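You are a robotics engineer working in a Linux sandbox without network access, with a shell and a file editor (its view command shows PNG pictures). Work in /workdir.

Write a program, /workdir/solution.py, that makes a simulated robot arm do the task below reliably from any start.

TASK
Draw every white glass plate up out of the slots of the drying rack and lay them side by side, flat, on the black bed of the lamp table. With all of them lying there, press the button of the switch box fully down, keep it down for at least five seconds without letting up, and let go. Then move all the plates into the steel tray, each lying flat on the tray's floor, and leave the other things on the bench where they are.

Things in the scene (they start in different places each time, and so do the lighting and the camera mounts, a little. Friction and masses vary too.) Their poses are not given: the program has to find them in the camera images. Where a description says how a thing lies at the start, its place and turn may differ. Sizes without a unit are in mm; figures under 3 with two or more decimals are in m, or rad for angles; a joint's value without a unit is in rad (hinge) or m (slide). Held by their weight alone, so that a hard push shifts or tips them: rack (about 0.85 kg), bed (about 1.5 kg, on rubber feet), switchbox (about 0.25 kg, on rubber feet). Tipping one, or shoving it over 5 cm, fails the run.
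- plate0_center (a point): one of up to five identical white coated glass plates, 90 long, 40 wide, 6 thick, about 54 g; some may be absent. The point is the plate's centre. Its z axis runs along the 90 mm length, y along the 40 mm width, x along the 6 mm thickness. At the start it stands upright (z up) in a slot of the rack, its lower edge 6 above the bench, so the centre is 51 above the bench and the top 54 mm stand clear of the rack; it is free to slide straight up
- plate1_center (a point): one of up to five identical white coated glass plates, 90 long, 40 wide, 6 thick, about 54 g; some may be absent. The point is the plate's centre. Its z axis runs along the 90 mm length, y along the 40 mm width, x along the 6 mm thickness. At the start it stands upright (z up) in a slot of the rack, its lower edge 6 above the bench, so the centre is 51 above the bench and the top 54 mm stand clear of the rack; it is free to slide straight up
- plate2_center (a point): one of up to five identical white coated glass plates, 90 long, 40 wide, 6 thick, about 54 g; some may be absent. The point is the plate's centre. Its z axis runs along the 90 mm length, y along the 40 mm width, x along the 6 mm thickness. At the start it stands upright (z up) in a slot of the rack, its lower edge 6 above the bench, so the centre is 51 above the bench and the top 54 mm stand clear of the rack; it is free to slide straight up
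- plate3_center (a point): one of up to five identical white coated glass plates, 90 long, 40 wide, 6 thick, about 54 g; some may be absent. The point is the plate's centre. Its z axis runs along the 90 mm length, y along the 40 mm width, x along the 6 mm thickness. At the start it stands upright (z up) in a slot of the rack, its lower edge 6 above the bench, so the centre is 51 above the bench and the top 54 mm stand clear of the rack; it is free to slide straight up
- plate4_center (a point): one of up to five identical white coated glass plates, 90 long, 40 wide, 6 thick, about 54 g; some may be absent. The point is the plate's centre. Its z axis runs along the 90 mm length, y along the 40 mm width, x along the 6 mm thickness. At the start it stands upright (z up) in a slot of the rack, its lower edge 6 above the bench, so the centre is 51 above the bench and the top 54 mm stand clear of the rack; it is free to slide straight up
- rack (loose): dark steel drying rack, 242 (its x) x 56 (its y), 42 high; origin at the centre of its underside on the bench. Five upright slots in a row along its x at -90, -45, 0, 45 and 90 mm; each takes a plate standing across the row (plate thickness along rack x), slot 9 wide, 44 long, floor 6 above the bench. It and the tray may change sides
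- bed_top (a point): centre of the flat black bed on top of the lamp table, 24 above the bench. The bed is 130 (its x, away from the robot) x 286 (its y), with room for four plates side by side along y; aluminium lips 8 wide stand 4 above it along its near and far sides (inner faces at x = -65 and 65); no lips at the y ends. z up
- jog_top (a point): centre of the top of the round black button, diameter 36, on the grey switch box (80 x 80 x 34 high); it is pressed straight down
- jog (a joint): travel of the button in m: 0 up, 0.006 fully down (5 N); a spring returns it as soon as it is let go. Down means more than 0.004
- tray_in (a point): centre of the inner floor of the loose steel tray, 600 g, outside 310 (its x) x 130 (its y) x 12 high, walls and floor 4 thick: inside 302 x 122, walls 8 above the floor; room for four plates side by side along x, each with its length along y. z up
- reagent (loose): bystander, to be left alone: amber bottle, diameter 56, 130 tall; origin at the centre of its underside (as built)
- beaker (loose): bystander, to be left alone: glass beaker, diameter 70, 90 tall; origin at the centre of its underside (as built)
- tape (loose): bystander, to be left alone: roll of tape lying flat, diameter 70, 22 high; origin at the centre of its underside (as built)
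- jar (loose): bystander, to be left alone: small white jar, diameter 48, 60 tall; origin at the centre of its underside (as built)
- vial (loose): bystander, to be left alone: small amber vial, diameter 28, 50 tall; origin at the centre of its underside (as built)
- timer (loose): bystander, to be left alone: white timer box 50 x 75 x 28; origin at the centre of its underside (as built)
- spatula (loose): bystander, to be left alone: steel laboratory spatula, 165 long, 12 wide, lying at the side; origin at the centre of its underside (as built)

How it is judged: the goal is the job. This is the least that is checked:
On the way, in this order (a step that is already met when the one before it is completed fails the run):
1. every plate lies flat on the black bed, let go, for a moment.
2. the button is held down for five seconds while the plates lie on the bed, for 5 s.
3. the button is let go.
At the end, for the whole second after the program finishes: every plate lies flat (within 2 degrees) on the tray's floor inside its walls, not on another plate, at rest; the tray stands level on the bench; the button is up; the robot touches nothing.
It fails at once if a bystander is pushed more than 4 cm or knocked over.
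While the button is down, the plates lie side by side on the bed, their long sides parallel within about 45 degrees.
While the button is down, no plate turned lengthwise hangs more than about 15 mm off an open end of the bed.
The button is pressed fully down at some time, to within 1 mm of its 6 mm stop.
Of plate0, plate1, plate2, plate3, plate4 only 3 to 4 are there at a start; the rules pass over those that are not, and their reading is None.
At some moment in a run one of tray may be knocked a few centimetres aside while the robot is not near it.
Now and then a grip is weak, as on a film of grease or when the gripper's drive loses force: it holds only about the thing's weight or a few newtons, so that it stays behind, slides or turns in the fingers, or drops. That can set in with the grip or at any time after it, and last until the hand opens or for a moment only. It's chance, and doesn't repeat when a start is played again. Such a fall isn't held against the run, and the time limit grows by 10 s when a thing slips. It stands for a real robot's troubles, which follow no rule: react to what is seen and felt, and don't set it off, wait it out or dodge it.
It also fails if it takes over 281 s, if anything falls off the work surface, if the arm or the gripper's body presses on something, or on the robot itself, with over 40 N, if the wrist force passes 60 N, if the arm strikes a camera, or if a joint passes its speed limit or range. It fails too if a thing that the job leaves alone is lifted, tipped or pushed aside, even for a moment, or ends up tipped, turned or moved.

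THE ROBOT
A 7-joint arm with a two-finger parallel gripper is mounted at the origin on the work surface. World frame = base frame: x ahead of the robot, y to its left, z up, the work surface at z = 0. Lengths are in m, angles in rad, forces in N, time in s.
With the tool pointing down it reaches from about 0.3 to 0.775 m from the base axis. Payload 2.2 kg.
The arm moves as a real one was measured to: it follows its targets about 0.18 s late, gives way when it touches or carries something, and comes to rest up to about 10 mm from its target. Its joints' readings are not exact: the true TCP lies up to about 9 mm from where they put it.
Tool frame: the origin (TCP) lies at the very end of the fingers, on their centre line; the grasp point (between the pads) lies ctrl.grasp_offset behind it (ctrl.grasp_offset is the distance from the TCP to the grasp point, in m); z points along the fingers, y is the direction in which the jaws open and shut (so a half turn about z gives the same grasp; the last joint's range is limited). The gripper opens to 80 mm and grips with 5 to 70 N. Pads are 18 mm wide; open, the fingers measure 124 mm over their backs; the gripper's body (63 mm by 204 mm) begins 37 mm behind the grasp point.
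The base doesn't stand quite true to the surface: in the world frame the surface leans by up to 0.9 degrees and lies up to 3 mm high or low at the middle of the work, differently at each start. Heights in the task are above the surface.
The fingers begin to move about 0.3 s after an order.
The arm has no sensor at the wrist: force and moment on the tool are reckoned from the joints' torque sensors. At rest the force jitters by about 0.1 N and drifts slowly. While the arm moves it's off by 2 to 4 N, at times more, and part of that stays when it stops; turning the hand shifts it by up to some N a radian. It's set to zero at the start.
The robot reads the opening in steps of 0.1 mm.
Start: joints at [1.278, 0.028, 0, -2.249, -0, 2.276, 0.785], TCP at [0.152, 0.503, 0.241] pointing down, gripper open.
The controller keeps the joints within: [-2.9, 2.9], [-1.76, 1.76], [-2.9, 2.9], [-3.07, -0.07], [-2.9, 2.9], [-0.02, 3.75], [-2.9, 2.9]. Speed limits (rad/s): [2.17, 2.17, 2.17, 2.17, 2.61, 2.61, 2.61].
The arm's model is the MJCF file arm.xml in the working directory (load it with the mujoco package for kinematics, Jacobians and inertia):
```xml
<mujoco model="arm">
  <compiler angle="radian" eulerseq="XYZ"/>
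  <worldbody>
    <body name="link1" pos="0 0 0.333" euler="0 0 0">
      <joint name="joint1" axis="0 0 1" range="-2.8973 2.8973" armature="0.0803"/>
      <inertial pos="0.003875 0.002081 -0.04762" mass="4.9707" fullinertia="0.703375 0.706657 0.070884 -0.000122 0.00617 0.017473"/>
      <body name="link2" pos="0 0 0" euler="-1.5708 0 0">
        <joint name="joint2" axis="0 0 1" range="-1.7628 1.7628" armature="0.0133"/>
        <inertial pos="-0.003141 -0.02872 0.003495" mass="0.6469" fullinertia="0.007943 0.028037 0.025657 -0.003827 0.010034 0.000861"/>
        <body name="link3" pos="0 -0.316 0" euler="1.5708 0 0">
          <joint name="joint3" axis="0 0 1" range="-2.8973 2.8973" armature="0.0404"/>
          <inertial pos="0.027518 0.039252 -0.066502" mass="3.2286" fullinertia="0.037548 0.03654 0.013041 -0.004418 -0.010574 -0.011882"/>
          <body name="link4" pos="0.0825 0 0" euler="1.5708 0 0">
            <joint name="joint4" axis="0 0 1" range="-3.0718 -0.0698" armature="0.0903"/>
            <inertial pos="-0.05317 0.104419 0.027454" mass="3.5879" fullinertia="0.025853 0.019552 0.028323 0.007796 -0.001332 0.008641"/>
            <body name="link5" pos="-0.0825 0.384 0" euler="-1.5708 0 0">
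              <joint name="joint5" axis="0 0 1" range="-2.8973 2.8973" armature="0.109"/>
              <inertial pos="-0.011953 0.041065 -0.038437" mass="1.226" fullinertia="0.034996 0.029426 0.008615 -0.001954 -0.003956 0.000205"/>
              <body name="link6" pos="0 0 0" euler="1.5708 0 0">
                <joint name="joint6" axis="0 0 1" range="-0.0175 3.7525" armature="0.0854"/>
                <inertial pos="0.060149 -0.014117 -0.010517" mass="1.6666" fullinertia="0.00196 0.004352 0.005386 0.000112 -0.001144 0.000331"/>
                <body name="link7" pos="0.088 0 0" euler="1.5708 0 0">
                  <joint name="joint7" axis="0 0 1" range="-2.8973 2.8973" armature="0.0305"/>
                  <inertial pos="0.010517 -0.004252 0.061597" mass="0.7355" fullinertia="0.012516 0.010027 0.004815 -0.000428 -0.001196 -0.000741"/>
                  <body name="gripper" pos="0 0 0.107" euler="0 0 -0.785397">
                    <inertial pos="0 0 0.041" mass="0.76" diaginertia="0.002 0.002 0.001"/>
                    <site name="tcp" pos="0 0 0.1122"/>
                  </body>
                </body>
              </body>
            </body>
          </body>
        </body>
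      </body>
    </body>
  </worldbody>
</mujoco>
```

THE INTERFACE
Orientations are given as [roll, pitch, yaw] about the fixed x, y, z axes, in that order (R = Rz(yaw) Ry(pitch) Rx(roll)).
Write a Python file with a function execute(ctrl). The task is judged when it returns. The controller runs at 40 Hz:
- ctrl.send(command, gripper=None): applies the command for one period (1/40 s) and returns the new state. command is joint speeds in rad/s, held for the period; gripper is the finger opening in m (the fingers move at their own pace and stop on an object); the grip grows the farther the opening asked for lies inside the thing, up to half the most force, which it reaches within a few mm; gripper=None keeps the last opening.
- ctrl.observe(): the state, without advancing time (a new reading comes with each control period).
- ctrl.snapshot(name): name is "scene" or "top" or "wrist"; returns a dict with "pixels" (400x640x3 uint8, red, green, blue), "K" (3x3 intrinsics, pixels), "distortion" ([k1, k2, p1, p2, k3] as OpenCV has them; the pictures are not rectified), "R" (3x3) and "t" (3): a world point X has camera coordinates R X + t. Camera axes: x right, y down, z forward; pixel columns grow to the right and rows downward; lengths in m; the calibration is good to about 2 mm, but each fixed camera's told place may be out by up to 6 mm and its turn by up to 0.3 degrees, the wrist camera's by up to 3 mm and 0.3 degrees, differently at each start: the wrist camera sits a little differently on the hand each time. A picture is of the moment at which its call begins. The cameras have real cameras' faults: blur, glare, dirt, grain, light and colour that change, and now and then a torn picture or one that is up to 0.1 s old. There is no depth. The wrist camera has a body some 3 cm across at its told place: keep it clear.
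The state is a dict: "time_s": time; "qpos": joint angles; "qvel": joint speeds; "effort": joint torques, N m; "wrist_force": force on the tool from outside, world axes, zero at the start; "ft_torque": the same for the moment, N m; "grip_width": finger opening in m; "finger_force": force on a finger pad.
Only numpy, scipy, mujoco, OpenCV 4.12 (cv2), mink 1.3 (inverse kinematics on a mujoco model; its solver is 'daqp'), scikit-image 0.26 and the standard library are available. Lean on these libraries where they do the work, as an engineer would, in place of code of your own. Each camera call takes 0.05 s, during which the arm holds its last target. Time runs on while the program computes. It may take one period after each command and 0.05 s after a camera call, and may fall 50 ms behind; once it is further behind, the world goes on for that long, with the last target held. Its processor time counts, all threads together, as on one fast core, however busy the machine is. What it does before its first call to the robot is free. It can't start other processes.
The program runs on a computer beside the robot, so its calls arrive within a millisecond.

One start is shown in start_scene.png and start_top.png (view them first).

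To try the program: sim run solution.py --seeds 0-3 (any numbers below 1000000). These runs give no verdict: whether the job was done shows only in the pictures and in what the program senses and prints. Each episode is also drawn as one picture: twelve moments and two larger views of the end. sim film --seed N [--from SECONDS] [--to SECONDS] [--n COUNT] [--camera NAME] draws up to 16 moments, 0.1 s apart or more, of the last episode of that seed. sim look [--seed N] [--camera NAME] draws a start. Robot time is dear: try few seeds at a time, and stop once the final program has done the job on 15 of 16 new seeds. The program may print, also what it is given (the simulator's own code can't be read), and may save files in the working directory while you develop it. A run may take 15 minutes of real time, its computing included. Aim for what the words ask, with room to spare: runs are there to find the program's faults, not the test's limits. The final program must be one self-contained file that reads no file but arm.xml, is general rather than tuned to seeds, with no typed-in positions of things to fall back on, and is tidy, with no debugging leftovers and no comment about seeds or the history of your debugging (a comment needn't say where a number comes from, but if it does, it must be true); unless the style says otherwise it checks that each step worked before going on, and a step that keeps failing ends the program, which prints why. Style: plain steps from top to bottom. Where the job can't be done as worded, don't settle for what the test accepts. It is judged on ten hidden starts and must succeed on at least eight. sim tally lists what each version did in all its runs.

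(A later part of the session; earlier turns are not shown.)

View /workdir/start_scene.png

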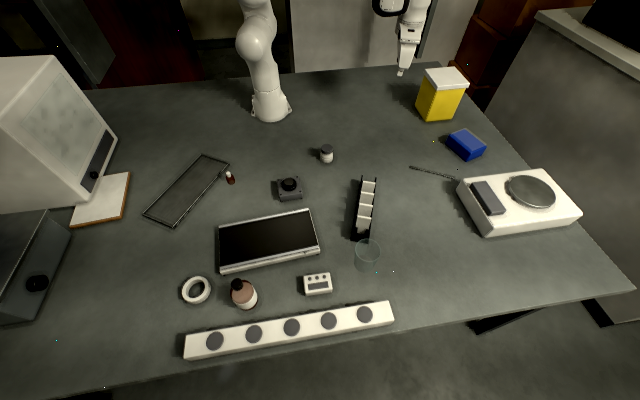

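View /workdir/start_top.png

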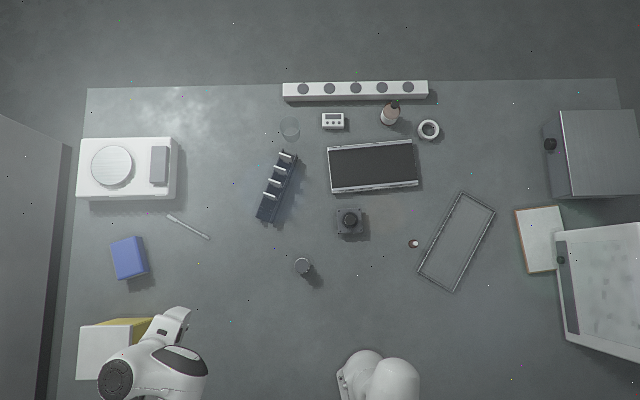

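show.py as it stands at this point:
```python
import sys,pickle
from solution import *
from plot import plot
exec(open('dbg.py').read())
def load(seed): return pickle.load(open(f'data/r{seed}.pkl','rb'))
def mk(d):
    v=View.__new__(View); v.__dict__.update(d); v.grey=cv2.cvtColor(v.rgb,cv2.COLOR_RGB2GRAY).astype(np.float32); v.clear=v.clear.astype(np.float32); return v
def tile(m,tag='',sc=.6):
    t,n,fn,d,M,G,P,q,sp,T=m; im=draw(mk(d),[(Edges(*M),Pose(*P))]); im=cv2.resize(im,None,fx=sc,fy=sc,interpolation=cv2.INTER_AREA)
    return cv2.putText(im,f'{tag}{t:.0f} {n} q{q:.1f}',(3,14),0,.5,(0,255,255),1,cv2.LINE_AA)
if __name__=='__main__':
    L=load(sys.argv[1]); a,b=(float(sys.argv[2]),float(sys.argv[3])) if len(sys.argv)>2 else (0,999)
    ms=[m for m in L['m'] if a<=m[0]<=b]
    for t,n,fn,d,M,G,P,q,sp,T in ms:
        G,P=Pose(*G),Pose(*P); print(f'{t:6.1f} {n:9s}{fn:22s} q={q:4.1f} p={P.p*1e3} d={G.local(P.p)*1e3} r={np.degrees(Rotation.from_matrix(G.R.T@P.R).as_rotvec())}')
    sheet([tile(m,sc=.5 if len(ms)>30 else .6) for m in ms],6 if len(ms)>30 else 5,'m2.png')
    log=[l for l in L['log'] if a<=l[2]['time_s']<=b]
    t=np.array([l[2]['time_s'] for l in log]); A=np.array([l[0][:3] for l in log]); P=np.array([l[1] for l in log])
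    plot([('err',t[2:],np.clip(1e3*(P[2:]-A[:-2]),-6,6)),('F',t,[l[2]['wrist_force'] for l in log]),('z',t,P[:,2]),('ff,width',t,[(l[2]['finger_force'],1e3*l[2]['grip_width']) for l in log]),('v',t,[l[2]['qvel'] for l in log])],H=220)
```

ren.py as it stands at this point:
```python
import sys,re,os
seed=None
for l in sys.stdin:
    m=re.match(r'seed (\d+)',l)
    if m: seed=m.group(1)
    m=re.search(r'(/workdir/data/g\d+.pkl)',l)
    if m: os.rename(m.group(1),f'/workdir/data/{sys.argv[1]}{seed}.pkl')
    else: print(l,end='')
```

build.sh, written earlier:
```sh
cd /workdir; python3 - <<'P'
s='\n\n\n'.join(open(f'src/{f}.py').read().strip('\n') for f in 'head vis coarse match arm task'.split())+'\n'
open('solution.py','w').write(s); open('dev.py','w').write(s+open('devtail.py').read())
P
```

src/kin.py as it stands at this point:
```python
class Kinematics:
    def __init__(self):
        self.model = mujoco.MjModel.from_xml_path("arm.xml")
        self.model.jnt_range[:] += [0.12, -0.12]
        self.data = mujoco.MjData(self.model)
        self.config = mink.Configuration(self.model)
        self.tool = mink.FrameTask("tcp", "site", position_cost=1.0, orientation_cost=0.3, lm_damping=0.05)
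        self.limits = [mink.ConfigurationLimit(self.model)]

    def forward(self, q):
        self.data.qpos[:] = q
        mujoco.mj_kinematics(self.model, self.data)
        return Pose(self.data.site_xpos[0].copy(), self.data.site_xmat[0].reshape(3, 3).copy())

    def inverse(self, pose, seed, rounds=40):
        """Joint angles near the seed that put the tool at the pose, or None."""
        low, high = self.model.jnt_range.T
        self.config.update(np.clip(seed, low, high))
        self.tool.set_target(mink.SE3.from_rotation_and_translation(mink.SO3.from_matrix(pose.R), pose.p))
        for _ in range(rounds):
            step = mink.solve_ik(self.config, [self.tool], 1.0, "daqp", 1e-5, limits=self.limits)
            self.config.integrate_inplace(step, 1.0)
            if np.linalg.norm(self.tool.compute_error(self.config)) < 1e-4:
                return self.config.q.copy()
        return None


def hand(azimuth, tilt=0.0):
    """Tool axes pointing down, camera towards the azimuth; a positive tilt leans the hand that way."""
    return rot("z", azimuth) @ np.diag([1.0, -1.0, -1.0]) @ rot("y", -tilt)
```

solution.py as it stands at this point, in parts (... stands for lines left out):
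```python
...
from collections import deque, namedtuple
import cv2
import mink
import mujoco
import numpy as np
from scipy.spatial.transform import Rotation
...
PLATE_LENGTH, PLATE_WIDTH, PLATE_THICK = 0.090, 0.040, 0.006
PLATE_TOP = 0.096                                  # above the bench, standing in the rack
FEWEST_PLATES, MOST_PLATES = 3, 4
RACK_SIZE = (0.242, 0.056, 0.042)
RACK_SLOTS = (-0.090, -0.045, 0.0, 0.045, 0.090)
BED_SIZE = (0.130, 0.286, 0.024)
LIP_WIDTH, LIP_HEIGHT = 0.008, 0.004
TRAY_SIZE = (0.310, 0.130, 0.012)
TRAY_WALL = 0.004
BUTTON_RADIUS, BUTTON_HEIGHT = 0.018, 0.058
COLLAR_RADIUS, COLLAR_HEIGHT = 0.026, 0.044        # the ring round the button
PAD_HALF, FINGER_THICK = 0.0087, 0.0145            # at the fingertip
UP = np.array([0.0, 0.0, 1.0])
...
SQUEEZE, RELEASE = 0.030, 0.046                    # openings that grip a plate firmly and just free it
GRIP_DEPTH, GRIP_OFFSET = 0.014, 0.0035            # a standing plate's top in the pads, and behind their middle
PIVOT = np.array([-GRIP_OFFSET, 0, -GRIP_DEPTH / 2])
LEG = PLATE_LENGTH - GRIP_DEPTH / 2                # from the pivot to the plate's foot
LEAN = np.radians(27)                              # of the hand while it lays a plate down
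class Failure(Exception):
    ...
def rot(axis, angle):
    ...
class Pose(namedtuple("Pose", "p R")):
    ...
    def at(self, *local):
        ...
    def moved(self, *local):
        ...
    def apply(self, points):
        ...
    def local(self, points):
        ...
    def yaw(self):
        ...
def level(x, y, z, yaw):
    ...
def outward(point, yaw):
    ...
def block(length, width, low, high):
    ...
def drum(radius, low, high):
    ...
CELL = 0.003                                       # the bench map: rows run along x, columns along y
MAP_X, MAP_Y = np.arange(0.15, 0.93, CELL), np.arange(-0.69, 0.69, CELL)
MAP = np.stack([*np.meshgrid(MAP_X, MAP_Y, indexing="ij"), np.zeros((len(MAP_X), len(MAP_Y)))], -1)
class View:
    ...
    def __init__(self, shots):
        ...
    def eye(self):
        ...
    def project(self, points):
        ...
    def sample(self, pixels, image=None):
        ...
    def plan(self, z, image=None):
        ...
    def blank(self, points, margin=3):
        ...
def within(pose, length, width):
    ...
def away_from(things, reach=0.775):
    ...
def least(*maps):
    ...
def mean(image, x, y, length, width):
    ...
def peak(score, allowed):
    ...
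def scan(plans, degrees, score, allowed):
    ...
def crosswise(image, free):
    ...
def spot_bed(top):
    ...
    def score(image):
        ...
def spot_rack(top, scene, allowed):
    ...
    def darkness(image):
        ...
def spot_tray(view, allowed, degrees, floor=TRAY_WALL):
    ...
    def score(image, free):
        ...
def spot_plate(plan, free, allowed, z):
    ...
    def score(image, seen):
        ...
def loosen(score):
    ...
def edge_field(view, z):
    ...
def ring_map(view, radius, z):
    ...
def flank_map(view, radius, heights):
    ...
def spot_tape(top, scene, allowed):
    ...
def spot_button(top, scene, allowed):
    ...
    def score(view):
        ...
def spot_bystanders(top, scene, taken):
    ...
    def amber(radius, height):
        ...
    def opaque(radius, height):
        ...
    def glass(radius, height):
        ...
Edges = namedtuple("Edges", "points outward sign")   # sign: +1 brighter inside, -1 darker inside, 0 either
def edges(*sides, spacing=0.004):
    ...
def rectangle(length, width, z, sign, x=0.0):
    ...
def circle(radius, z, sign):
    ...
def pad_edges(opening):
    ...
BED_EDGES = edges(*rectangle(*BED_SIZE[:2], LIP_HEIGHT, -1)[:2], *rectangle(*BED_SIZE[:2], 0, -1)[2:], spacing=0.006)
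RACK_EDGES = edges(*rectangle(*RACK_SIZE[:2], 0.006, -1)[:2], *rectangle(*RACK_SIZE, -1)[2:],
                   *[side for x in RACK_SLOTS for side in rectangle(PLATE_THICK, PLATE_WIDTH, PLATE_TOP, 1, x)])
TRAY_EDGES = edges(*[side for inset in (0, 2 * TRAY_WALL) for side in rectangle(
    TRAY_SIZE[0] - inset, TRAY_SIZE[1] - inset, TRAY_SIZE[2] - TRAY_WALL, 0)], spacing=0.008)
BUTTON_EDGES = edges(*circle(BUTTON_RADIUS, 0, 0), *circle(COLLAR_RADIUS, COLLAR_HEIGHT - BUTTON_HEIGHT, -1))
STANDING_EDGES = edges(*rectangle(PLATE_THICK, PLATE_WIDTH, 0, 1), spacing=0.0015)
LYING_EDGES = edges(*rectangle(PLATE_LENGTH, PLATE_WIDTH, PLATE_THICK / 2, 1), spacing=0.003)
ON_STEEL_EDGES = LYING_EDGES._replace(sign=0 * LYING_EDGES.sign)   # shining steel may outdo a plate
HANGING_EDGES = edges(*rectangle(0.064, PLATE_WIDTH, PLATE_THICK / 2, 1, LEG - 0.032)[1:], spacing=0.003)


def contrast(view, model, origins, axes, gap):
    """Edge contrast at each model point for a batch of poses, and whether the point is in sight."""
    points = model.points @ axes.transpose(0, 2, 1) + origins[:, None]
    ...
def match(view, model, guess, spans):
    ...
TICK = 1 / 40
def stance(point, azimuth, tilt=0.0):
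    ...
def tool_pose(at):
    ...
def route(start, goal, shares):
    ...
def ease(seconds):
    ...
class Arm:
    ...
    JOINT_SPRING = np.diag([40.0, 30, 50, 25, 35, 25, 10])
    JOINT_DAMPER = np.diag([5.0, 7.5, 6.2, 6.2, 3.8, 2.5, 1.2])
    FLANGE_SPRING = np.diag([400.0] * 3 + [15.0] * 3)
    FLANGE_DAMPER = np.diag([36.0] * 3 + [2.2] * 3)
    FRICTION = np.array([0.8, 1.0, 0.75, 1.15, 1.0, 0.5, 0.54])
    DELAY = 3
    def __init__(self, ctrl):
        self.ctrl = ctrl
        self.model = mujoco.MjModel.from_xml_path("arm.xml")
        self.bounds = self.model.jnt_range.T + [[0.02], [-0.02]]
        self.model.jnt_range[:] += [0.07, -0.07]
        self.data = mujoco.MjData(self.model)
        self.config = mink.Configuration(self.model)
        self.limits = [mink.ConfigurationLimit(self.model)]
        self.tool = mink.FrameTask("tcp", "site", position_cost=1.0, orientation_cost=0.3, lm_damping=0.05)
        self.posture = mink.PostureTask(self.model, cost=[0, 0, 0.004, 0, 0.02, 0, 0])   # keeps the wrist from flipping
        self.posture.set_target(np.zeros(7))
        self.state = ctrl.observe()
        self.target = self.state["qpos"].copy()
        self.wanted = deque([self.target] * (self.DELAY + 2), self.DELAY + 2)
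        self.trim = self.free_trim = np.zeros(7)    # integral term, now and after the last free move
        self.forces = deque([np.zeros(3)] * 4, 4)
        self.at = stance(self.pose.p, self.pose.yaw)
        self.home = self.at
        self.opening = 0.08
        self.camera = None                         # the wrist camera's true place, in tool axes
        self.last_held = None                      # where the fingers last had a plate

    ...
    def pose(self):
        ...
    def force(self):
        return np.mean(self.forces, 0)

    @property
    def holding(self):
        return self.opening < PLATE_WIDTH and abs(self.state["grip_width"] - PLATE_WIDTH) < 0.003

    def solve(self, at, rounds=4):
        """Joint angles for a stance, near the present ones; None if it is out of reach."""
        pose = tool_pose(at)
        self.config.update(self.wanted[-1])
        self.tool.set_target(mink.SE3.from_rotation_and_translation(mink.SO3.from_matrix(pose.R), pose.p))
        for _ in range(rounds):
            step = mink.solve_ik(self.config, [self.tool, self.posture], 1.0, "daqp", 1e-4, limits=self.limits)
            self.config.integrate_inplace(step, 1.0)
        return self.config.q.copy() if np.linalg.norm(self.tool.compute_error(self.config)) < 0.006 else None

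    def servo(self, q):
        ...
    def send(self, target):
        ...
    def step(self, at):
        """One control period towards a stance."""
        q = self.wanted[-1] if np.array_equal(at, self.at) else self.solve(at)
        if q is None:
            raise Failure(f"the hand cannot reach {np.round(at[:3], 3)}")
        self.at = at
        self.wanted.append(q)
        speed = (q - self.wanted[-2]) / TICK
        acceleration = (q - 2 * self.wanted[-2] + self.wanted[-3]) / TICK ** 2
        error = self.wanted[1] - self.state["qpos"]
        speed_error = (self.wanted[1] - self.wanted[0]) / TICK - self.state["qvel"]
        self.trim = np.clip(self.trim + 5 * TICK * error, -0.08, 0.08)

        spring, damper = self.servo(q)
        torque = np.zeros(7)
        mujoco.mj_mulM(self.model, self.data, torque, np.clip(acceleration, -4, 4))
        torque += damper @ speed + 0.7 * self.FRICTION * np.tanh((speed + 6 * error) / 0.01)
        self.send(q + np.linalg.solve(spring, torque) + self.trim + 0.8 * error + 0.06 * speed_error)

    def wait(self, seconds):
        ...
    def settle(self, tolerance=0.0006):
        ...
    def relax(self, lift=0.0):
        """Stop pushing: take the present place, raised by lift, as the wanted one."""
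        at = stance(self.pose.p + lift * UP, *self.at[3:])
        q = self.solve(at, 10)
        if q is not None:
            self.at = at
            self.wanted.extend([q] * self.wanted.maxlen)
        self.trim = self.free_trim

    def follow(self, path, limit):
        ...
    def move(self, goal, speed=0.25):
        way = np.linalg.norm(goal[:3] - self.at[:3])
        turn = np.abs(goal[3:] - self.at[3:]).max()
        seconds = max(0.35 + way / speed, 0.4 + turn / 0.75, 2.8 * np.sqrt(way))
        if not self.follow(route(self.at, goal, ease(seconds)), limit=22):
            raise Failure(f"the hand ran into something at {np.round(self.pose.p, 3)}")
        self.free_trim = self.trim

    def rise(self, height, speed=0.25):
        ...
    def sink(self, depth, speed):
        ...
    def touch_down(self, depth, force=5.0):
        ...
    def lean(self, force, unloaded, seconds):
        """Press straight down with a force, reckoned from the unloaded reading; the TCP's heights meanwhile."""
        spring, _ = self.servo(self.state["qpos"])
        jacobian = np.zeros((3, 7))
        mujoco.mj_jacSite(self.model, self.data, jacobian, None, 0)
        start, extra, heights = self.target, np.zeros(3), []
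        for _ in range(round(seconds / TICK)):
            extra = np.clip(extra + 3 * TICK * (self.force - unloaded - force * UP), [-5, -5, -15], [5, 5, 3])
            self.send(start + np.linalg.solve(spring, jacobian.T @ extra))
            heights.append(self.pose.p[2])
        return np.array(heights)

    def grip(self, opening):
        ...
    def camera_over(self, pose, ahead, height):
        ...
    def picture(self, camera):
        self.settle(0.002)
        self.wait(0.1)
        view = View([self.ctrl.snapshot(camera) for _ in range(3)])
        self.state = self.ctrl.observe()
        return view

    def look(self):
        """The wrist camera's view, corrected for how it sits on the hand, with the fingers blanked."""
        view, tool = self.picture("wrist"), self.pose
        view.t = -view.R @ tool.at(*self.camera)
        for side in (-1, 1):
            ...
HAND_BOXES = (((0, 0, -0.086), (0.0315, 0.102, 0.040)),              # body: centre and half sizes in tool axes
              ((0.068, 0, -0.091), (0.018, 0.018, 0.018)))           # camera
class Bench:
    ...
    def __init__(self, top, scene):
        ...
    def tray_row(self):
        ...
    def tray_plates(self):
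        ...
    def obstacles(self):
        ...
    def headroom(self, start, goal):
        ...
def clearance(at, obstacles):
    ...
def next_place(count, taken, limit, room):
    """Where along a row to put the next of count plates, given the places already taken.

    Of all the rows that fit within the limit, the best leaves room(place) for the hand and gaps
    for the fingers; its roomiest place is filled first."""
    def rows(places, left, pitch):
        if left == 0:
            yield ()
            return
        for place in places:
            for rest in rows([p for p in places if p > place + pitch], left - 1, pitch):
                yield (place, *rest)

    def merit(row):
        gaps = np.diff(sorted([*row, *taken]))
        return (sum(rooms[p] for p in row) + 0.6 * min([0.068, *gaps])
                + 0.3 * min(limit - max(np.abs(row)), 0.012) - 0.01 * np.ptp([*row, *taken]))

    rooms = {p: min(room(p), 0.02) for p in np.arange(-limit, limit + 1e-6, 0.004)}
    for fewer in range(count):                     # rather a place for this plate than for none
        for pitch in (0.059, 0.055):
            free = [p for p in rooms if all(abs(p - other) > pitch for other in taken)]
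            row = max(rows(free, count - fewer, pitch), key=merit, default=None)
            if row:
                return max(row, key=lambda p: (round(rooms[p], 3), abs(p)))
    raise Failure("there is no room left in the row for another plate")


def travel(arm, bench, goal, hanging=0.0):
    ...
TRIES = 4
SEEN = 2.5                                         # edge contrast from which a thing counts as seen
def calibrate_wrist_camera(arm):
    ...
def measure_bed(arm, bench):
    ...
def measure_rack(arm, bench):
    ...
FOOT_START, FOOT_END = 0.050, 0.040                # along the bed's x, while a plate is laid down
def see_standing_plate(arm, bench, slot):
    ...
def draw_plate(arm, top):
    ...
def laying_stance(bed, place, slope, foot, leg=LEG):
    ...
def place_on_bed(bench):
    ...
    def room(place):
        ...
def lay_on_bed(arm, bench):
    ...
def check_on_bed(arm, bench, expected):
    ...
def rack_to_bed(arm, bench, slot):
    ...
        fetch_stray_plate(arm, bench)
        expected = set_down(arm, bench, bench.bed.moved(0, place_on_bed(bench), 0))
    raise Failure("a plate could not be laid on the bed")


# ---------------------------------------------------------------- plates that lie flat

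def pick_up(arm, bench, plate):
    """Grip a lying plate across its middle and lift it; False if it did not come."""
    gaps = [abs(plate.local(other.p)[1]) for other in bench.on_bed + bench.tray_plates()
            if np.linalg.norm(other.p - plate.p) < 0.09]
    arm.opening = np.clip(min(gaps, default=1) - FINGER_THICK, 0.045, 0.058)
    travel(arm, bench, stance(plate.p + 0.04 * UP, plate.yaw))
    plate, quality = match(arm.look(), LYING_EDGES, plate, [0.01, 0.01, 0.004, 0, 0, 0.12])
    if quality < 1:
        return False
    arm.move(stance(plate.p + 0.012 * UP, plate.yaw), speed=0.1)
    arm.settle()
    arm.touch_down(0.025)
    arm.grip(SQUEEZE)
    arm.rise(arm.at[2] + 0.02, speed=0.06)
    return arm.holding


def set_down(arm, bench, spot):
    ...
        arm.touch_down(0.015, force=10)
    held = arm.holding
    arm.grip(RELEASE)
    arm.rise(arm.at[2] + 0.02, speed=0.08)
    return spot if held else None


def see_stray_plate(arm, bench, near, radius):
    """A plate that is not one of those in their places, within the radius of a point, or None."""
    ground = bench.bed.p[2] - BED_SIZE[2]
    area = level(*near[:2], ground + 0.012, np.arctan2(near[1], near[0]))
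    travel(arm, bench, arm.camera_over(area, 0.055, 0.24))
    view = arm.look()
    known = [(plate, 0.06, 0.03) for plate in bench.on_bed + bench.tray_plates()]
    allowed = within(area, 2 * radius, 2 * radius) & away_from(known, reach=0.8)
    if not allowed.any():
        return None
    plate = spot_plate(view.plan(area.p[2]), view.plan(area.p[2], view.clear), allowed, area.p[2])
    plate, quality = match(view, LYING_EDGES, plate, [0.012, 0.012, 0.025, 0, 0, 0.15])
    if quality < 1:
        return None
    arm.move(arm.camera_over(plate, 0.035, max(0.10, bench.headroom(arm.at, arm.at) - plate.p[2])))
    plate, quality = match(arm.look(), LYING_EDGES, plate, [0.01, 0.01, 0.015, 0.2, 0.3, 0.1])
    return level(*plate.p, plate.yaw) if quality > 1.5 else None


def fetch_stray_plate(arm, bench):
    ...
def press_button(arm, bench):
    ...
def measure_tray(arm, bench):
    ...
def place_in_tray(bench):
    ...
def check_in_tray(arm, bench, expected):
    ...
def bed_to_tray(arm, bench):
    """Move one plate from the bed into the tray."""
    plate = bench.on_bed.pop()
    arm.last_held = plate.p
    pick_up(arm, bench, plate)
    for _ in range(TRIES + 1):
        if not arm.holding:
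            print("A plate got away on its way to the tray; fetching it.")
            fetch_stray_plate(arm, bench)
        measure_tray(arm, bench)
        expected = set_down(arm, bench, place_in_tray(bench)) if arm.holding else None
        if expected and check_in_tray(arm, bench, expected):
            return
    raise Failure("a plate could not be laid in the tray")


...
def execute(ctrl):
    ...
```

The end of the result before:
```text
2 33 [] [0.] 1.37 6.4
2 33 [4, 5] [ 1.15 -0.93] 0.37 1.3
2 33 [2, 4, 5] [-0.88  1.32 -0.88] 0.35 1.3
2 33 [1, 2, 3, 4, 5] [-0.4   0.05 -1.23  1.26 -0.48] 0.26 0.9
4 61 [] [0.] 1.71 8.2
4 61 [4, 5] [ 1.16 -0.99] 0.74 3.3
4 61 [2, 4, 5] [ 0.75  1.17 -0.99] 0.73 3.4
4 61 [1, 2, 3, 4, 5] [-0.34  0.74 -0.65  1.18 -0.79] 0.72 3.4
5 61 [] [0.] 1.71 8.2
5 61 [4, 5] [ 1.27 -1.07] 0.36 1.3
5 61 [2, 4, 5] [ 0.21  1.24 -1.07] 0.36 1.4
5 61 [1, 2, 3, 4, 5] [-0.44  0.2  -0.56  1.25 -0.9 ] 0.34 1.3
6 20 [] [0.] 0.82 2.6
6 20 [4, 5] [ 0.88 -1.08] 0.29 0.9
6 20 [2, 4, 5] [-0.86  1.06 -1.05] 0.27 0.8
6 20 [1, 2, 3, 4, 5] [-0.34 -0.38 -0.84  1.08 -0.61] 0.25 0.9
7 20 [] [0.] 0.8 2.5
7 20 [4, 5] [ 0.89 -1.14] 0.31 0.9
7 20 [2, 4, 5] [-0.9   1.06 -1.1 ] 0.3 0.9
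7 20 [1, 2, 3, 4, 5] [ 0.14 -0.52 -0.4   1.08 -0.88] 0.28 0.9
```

```bash
cd /workdir; cat > ed.py <<'E'
class F:
    def __init__(s,n): s.f=f'/workdir/src/{n}.py'; s.s=open(s.f).read()
    def sub(s,a,b):
        assert a in s.s,a
        s.s=s.s.replace(a,b); s.w()
    def span(s,a,b,new):
        i=s.s.index(a); j=s.s.index(b,i) if b else len(s.s); s.s=s.s[:i]+new+s.s[j:]; s.w()
    def w(s): open(s.f,'w').write(s.s)
E
python3 - <<'E'
from ed import F
a=F('arm')
a.sub("    DELAY = 3\n","""    DELAY = 3
    # What the wrist's joint readings lack, fitted to views of the same things from many poses.
    READING_OFFSET = np.array([0, 0, 0, 0, 0.020, -0.018, 0])
""")
a.sub("[[0.02], [-0.02]]","[[0.04], [-0.04]]"); a.sub("[0.07, -0.07]","[0.08, -0.08]")
a.sub('self.target = self.state["qpos"].copy()','self.target = self.q')
a.span("    @property\n    def pose","    @property\n    def force",'''    @property
    def q(self):
        return self.state["qpos"] + self.READING_OFFSET

    @property
    def pose(self):
        return self.forward(self.q)

''')
a.sub("    def solve(self, at, rounds=4):",'''    def forward(self, q):
        self.data.qpos[:] = q
        mujoco.mj_kinematics(self.model, self.data)
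        return Pose(self.data.site_xpos[0].copy(), self.data.site_xmat[0].reshape(3, 3).copy())

    def solve(self, at, seed, rounds=4):''')
a.sub("near the present ones","near the seed"); a.sub("self.config.update(self.wanted[-1])","self.config.update(seed)")
a.sub("else self.solve(at)","else self.solve(at, self.wanted[-1])"); a.sub("self.solve(at, 10)","self.solve(at, self.wanted[-1])")
a.sub('self.wanted[1] - self.state["qpos"]','self.wanted[1] - self.q'); a.sub('self.servo(self.state["qpos"])','self.servo(self.q)')
a.span("        way = np.linalg.norm(goal","        if not self.follow",'''        joints = [self.wanted[-1]]
        for at in route(self.at, goal, np.arange(1, 9) / 8):
            joints.append(self.solve(at, joints[-1], 8))
            if joints[-1] is None:
                raise Failure(f"the hand cannot reach {np.round(at[:3], 3)}")
        way = np.linalg.norm(goal[:3] - self.at[:3])
        turn = 8 * np.abs(np.diff(joints, axis=0)).max()
        seconds = max(0.35 + way / speed, 0.3 + turn / 0.8, 2.8 * np.sqrt(way))
''')
a.sub('''        self.state = self.ctrl.observe()
        return view
''','''        self.state = self.ctrl.observe()
        if camera == "wrist":                      # its told pose follows the uncorrected readings
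            told, tool = self.forward(self.state["qpos"]), self.pose
            eye = tool.apply(told.local(view.eye))
            view.R = view.R @ told.R @ tool.R.T
            view.t = -view.R @ eye
        return view
''')
a.sub("self.at = stance(self.pose.p, self.pose.yaw)","self.at = stance(self.pose.p, self.pose.yaw)")
t=F('task')
t.sub("min(room(p), 0.02)","min(room(p), 0.012)")
t.span("def pick_up","def see_stray_plate",'''def lying_edges(bench, plate):
    inside = np.all(np.abs(bench.tray.local(plate.p)[:2]) < np.array(TRAY_SIZE[:2]) / 2)
    return ON_STEEL_EDGES if inside else LYING_EDGES


def choose_grasp(bench, plate):
    """Where to grip a lying plate: the TCP's stance, the opening, and the least room to spare."""
    low = [other.apply(PLATE_OUTLINE) for other in bench.on_bed + bench.tray_plates()]
    if lying_edges(bench, plate) is ON_STEEL_EDGES:
        low.append(bench.tray.apply(TRAY_EDGES.points))
    obstacles = bench.obstacles()
    beside = plate.local(np.concatenate(low + [obstacles]))
    options = []
    for along in (0.0, -0.014, 0.014, -0.028, 0.028):
        ys = beside[np.abs(beside[:, 0] - along) < PAD_HALF + 0.005, 1]
        # Each finger goes down in the middle of the gap on its side.
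        left, right = [(np.min(s * ys[s * ys > 0.015], initial=1) - PLATE_WIDTH / 2 - FINGER_THICK) / 2 for s in (1, -1)]
        room = min(left, right)
        left, right = np.clip([left, right], 0.001, 0.007)
        at = stance(plate.at(along, (left - right) / 2, 0), plate.yaw)
        room = min(room, clearance(at, obstacles) + 0.004)
        options.append((min(room, 0.003) - 0.02 * abs(along), at, PLATE_WIDTH + left + right, room))
    return max(options, key=lambda option: option[0])[1:]


def pick_up(arm, bench, plate):
    """Grip a lying plate across its width and lift it; False if it did not come."""
    arm.opening = choose_grasp(bench, plate)[1]
    travel(arm, bench, stance(plate.p + 0.04 * UP, plate.yaw))
    plate, quality = match(arm.look(), lying_edges(bench, plate), plate, [0.01, 0.01, 0.004, 0, 0, 0.12])
    if quality < 1:
        return False
    at, arm.opening, _ = choose_grasp(bench, plate)
    arm.move(at + [0, 0, 0.012, 0, 0], speed=0.1)
    arm.settle(0.0012)
    arm.touch_down(0.025)
    arm.grip(SQUEEZE)
    arm.overhang = -plate.local(at[:3])[0]
    arm.rise(arm.at[2] + 0.02, speed=0.06)
    return arm.holding


def set_down(arm, bench, spot):
    """Carry a level plate to a spot and set it down; the spot, or None if the plate was lost."""
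    travel(arm, bench, stance(spot.at(-arm.overhang, 0, 0.016), spot.yaw))
    if not arm.holding:
        return None
    arm.settle(0.0012)
    height = arm.touch_down(0.03)
    if height is not None and height > spot.p[2] + 0.005:   # it has turned in the fingers: press it flat
        arm.touch_down(0.015, force=10)
    held = arm.holding
    arm.grip(RELEASE)
    arm.rise(arm.at[2] + 0.02, speed=0.08)
    return spot if held else None


''')
t.sub("    plate = bench.on_bed.pop()\n","""    order = np.argsort([bench.bed.local(plate.p)[1] for plate in bench.on_bed])
    plate = bench.on_bed.pop(order[-1] if bench.tray.p[1] > bench.bed.p[1] else order[0])
""")
a.sub("        self.last_held = None ","        self.overhang = 0.0                        # how far a level plate's middle is ahead of the TCP\n        self.last_held = None ")
m=F('match')
m.sub("ON_STEEL_EDGES =","PLATE_OUTLINE = LYING_EDGES.points\nON_STEEL_EDGES =")
E
sh build.sh; python3 show.py 7 25 50 >/dev/null; sim run dev.py --seeds 8-11 | python3 ren.py r
```

View /workdir/m.png

```text
seed 8: ran (137.09 s, 2.82 s of it while the program computed)
  peaks (forces smoothed over 0.04 s; joint_speed as a share of its limit): {'wrist_N': 15.23, 'joint_speed': 0.52}
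  printed:
    [135.6] Done: 3 plates exposed and laid in the tray.
seed 9: ran (136.51 s, 2.91 s of it while the program computed)
  peaks (forces smoothed over 0.04 s; joint_speed as a share of its limit): {'wrist_N': 12.93, 'joint_speed': 0.49}
  printed:
    [33.9] A plate stayed behind in the rack; gripping it again.
    [135.0] Done: 3 plates exposed and laid in the tray.
seed 10: ran (127.82 s, 2.67 s of it while the program computed)
  peaks (forces smoothed over 0.04 s; joint_speed as a share of its limit): {'wrist_N': 13.63, 'joint_speed': 0.51}
  printed:
    [126.4] Done: 3 plates exposed and laid in the tray.
seed 11: ran (129.57 s, 2.69 s of it while the program computed)
  peaks (forces smoothed over 0.04 s; joint_speed as a share of its limit): {'wrist_N': 13.38, 'joint_speed': 0.62}
  printed:
    [128.0] Done: 3 plates exposed and laid in the tray.
seed 8 drawn, picture: /workdir/pics/film_49_8.png
seed 9 drawn, picture: /workdir/pics/film_49_9.png
seed 10 drawn, picture: /workdir/pics/film_49_10.png
seed 11 drawn, picture: /workdir/pics/film_49_11.png
4 run
```

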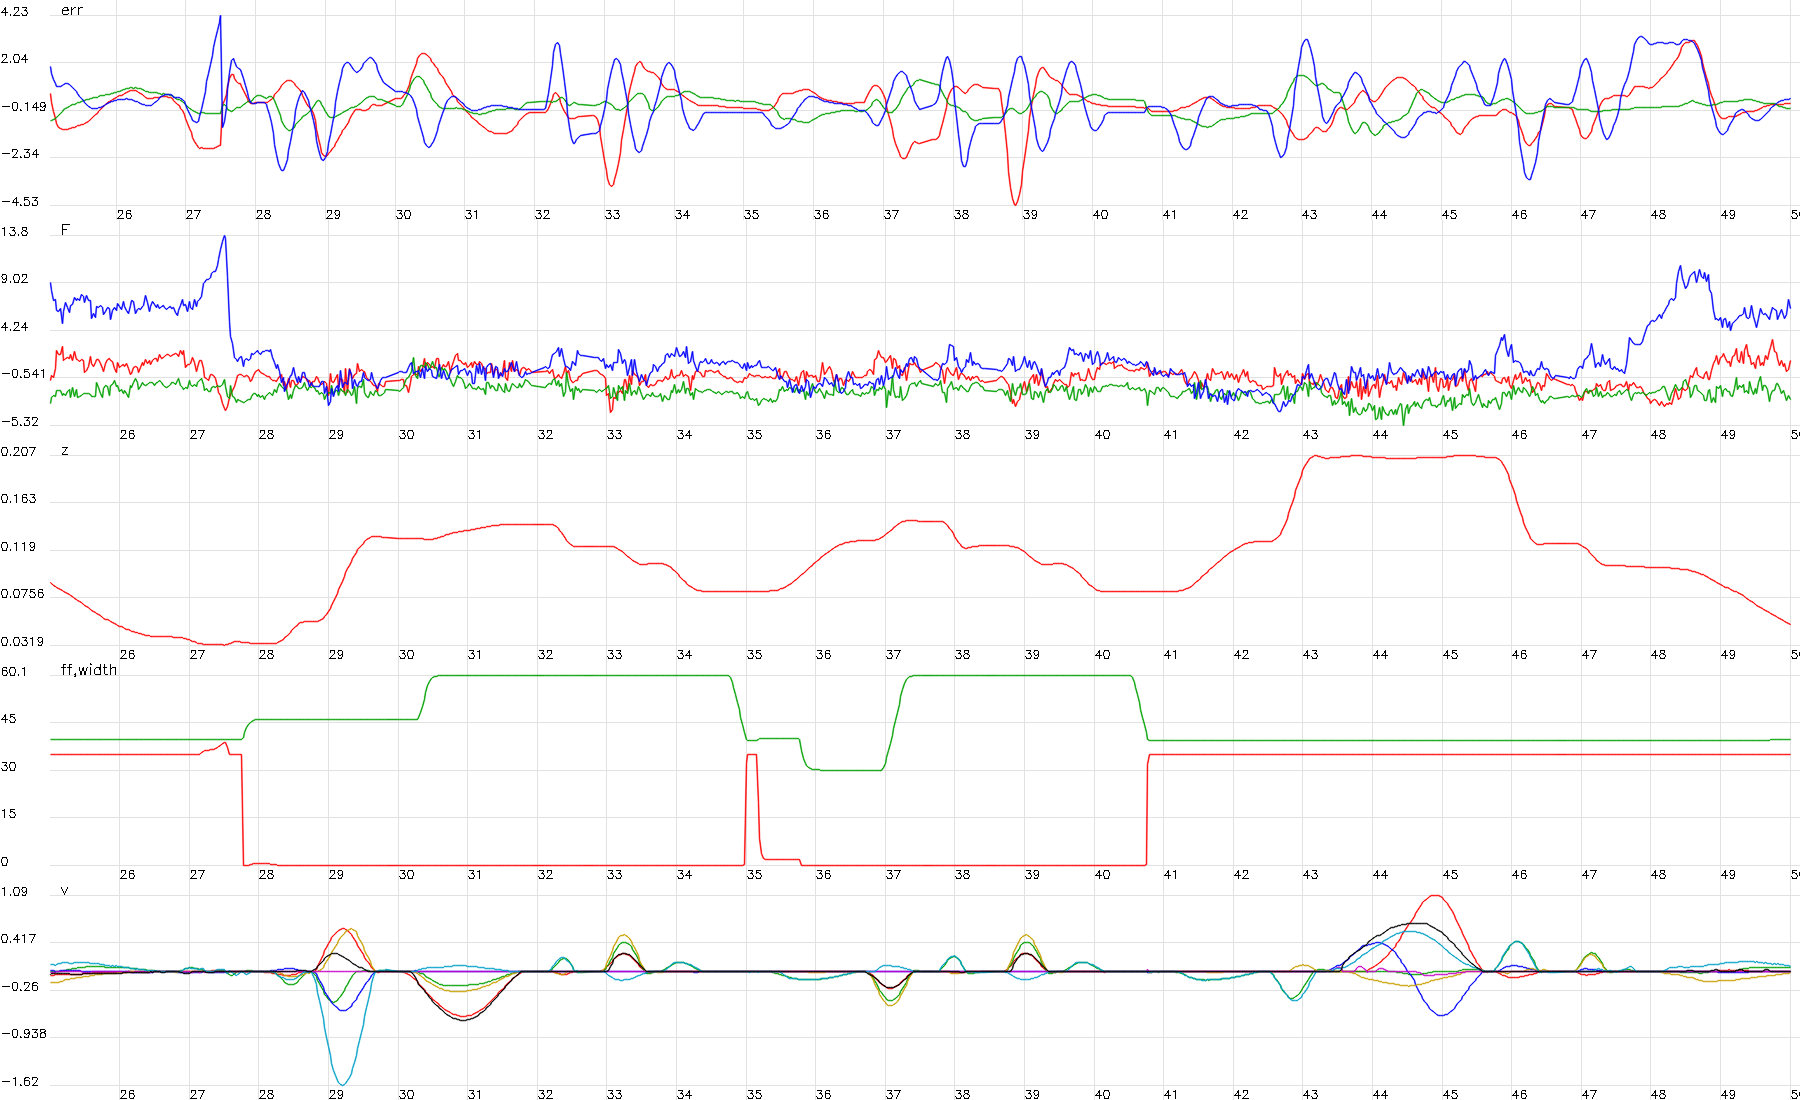

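```bash
cd /workdir; cat > stats.py <<'E'
from show import *
from collections import defaultdict
S=defaultdict(list); ims=[]
for seed in sys.argv[1:]:
    L=load(seed)
    for m in L['m']:
        t,n,fn,d,M,G,P,q,sp,T=m; G,P=Pose(*G),Pose(*P)
        if n=='STANDING' and q<3.5: S[(n,'empty')].append([q,0,0,0,0]); continue
        S[(n,fn)].append([q,*G.local(P.p)*1e3,np.degrees(np.linalg.norm(Rotation.from_matrix(G.R.T@P.R).as_rotvec()))])
    def last(n,fn=None):
        c=[m for m in L['m'] if m[1]==n and (fn is None or m[2]==fn)]
        return tile(c[-1],f's{seed} ') if c else np.zeros((240,384,3),np.uint8)
    ims+=[last('RACK'),last('LYING','check_on_bed'),last('BUTTON'),last('TRAY'),last('ON_STEEL')]
for k,v in S.items():
    v=np.array(v); print(f'{k[0]:9s}{k[1]:23s}n={len(v):3d} q {v[:,0].min():4.1f}..{v[:,0].max():4.1f} mean',v[:,1:].mean(0),'min',v[:,1:4].min(0),'max',v[:,1:].max(0))
sheet(ims,5)
E
python3 stats.py 8 9 10 11
```

View /workdir/m.png

View /workdir/pics/film_49_10.png

```text
PADS     calibrate_wrist_camera n=  4 q  3.4.. 6.5 mean [-4.16 -0.41  1.53  0.  ] min [-5.18 -2.07  0.45] max [-2.96  1.08  2.89  0.  ]
BED      measure_bed            n=  8 q  4.8.. 7.7 mean [2.3  0.8  1.78 0.38] min [-1.88 -2.66 -0.73] max [10.02  5.67  4.66  1.99]
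RACK     measure_rack           n=  8 q  0.5.. 1.1 mean [-1.63  0.82  0.41  0.63] min [-7.38 -4.84 -2.31] max [0.81 7.03 3.37 1.57]
STANDING see_standing_plate     n= 26 q  5.8..10.4 mean [ 0.04  0.31 -0.28  0.21] min [-0.65 -2.12 -6.16] max [1.4  8.16 3.05 1.2 ]
HANGING  lay_on_bed             n= 12 q  5.7.. 9.0 mean [-0.05  0.05  0.19  1.98] min [-2.62 -0.38 -0.44] max [ 2.1   0.3   0.83 11.75]
LYING    check_on_bed           n= 12 q  9.3..11.6 mean [ 1.22 -0.2   2.57  0.25] min [-0.81 -0.84  1.44] max [3.27 0.96 3.66 0.42]
STANDING empty                  n=  8 q -0.4.. 0.1 mean [0. 0. 0. 0.] min [0. 0. 0.] max [0. 0. 0. 0.]
BUTTON   press_button           n=  8 q  1.1.. 3.1 mean [ 0.33 -0.65  1.28  0.  ] min [-4.25 -3.28 -3.48] max [6.07 1.38 6.   0.  ]
LYING    pick_up                n= 12 q  8.8..11.0 mean [-0.19 -0.32  0.08  0.05] min [-0.54 -0.79 -0.41] max [ 0.07 -0.06  0.6   0.1 ]
TRAY     measure_tray           n= 15 q  3.8.. 5.9 mean [-2.79 -0.07 -1.06  0.32] min [-6.93 -5.15 -8.  ] max [2.32 7.82 7.07 2.06]
ON_STEEL check_in_tray          n= 12 q  2.4.. 7.8 mean [-0.39  0.94  3.58  0.08] min [-3.56 -0.05  1.53] max [0.91 2.89 5.   0.14]
ON_STEEL measure_tray           n= 12 q  1.4.. 7.9 mean [ 5.87 -1.21  0.    0.22] min [-0.5  -4.22  0.  ] max [15.83  0.07  0.    0.43]
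```

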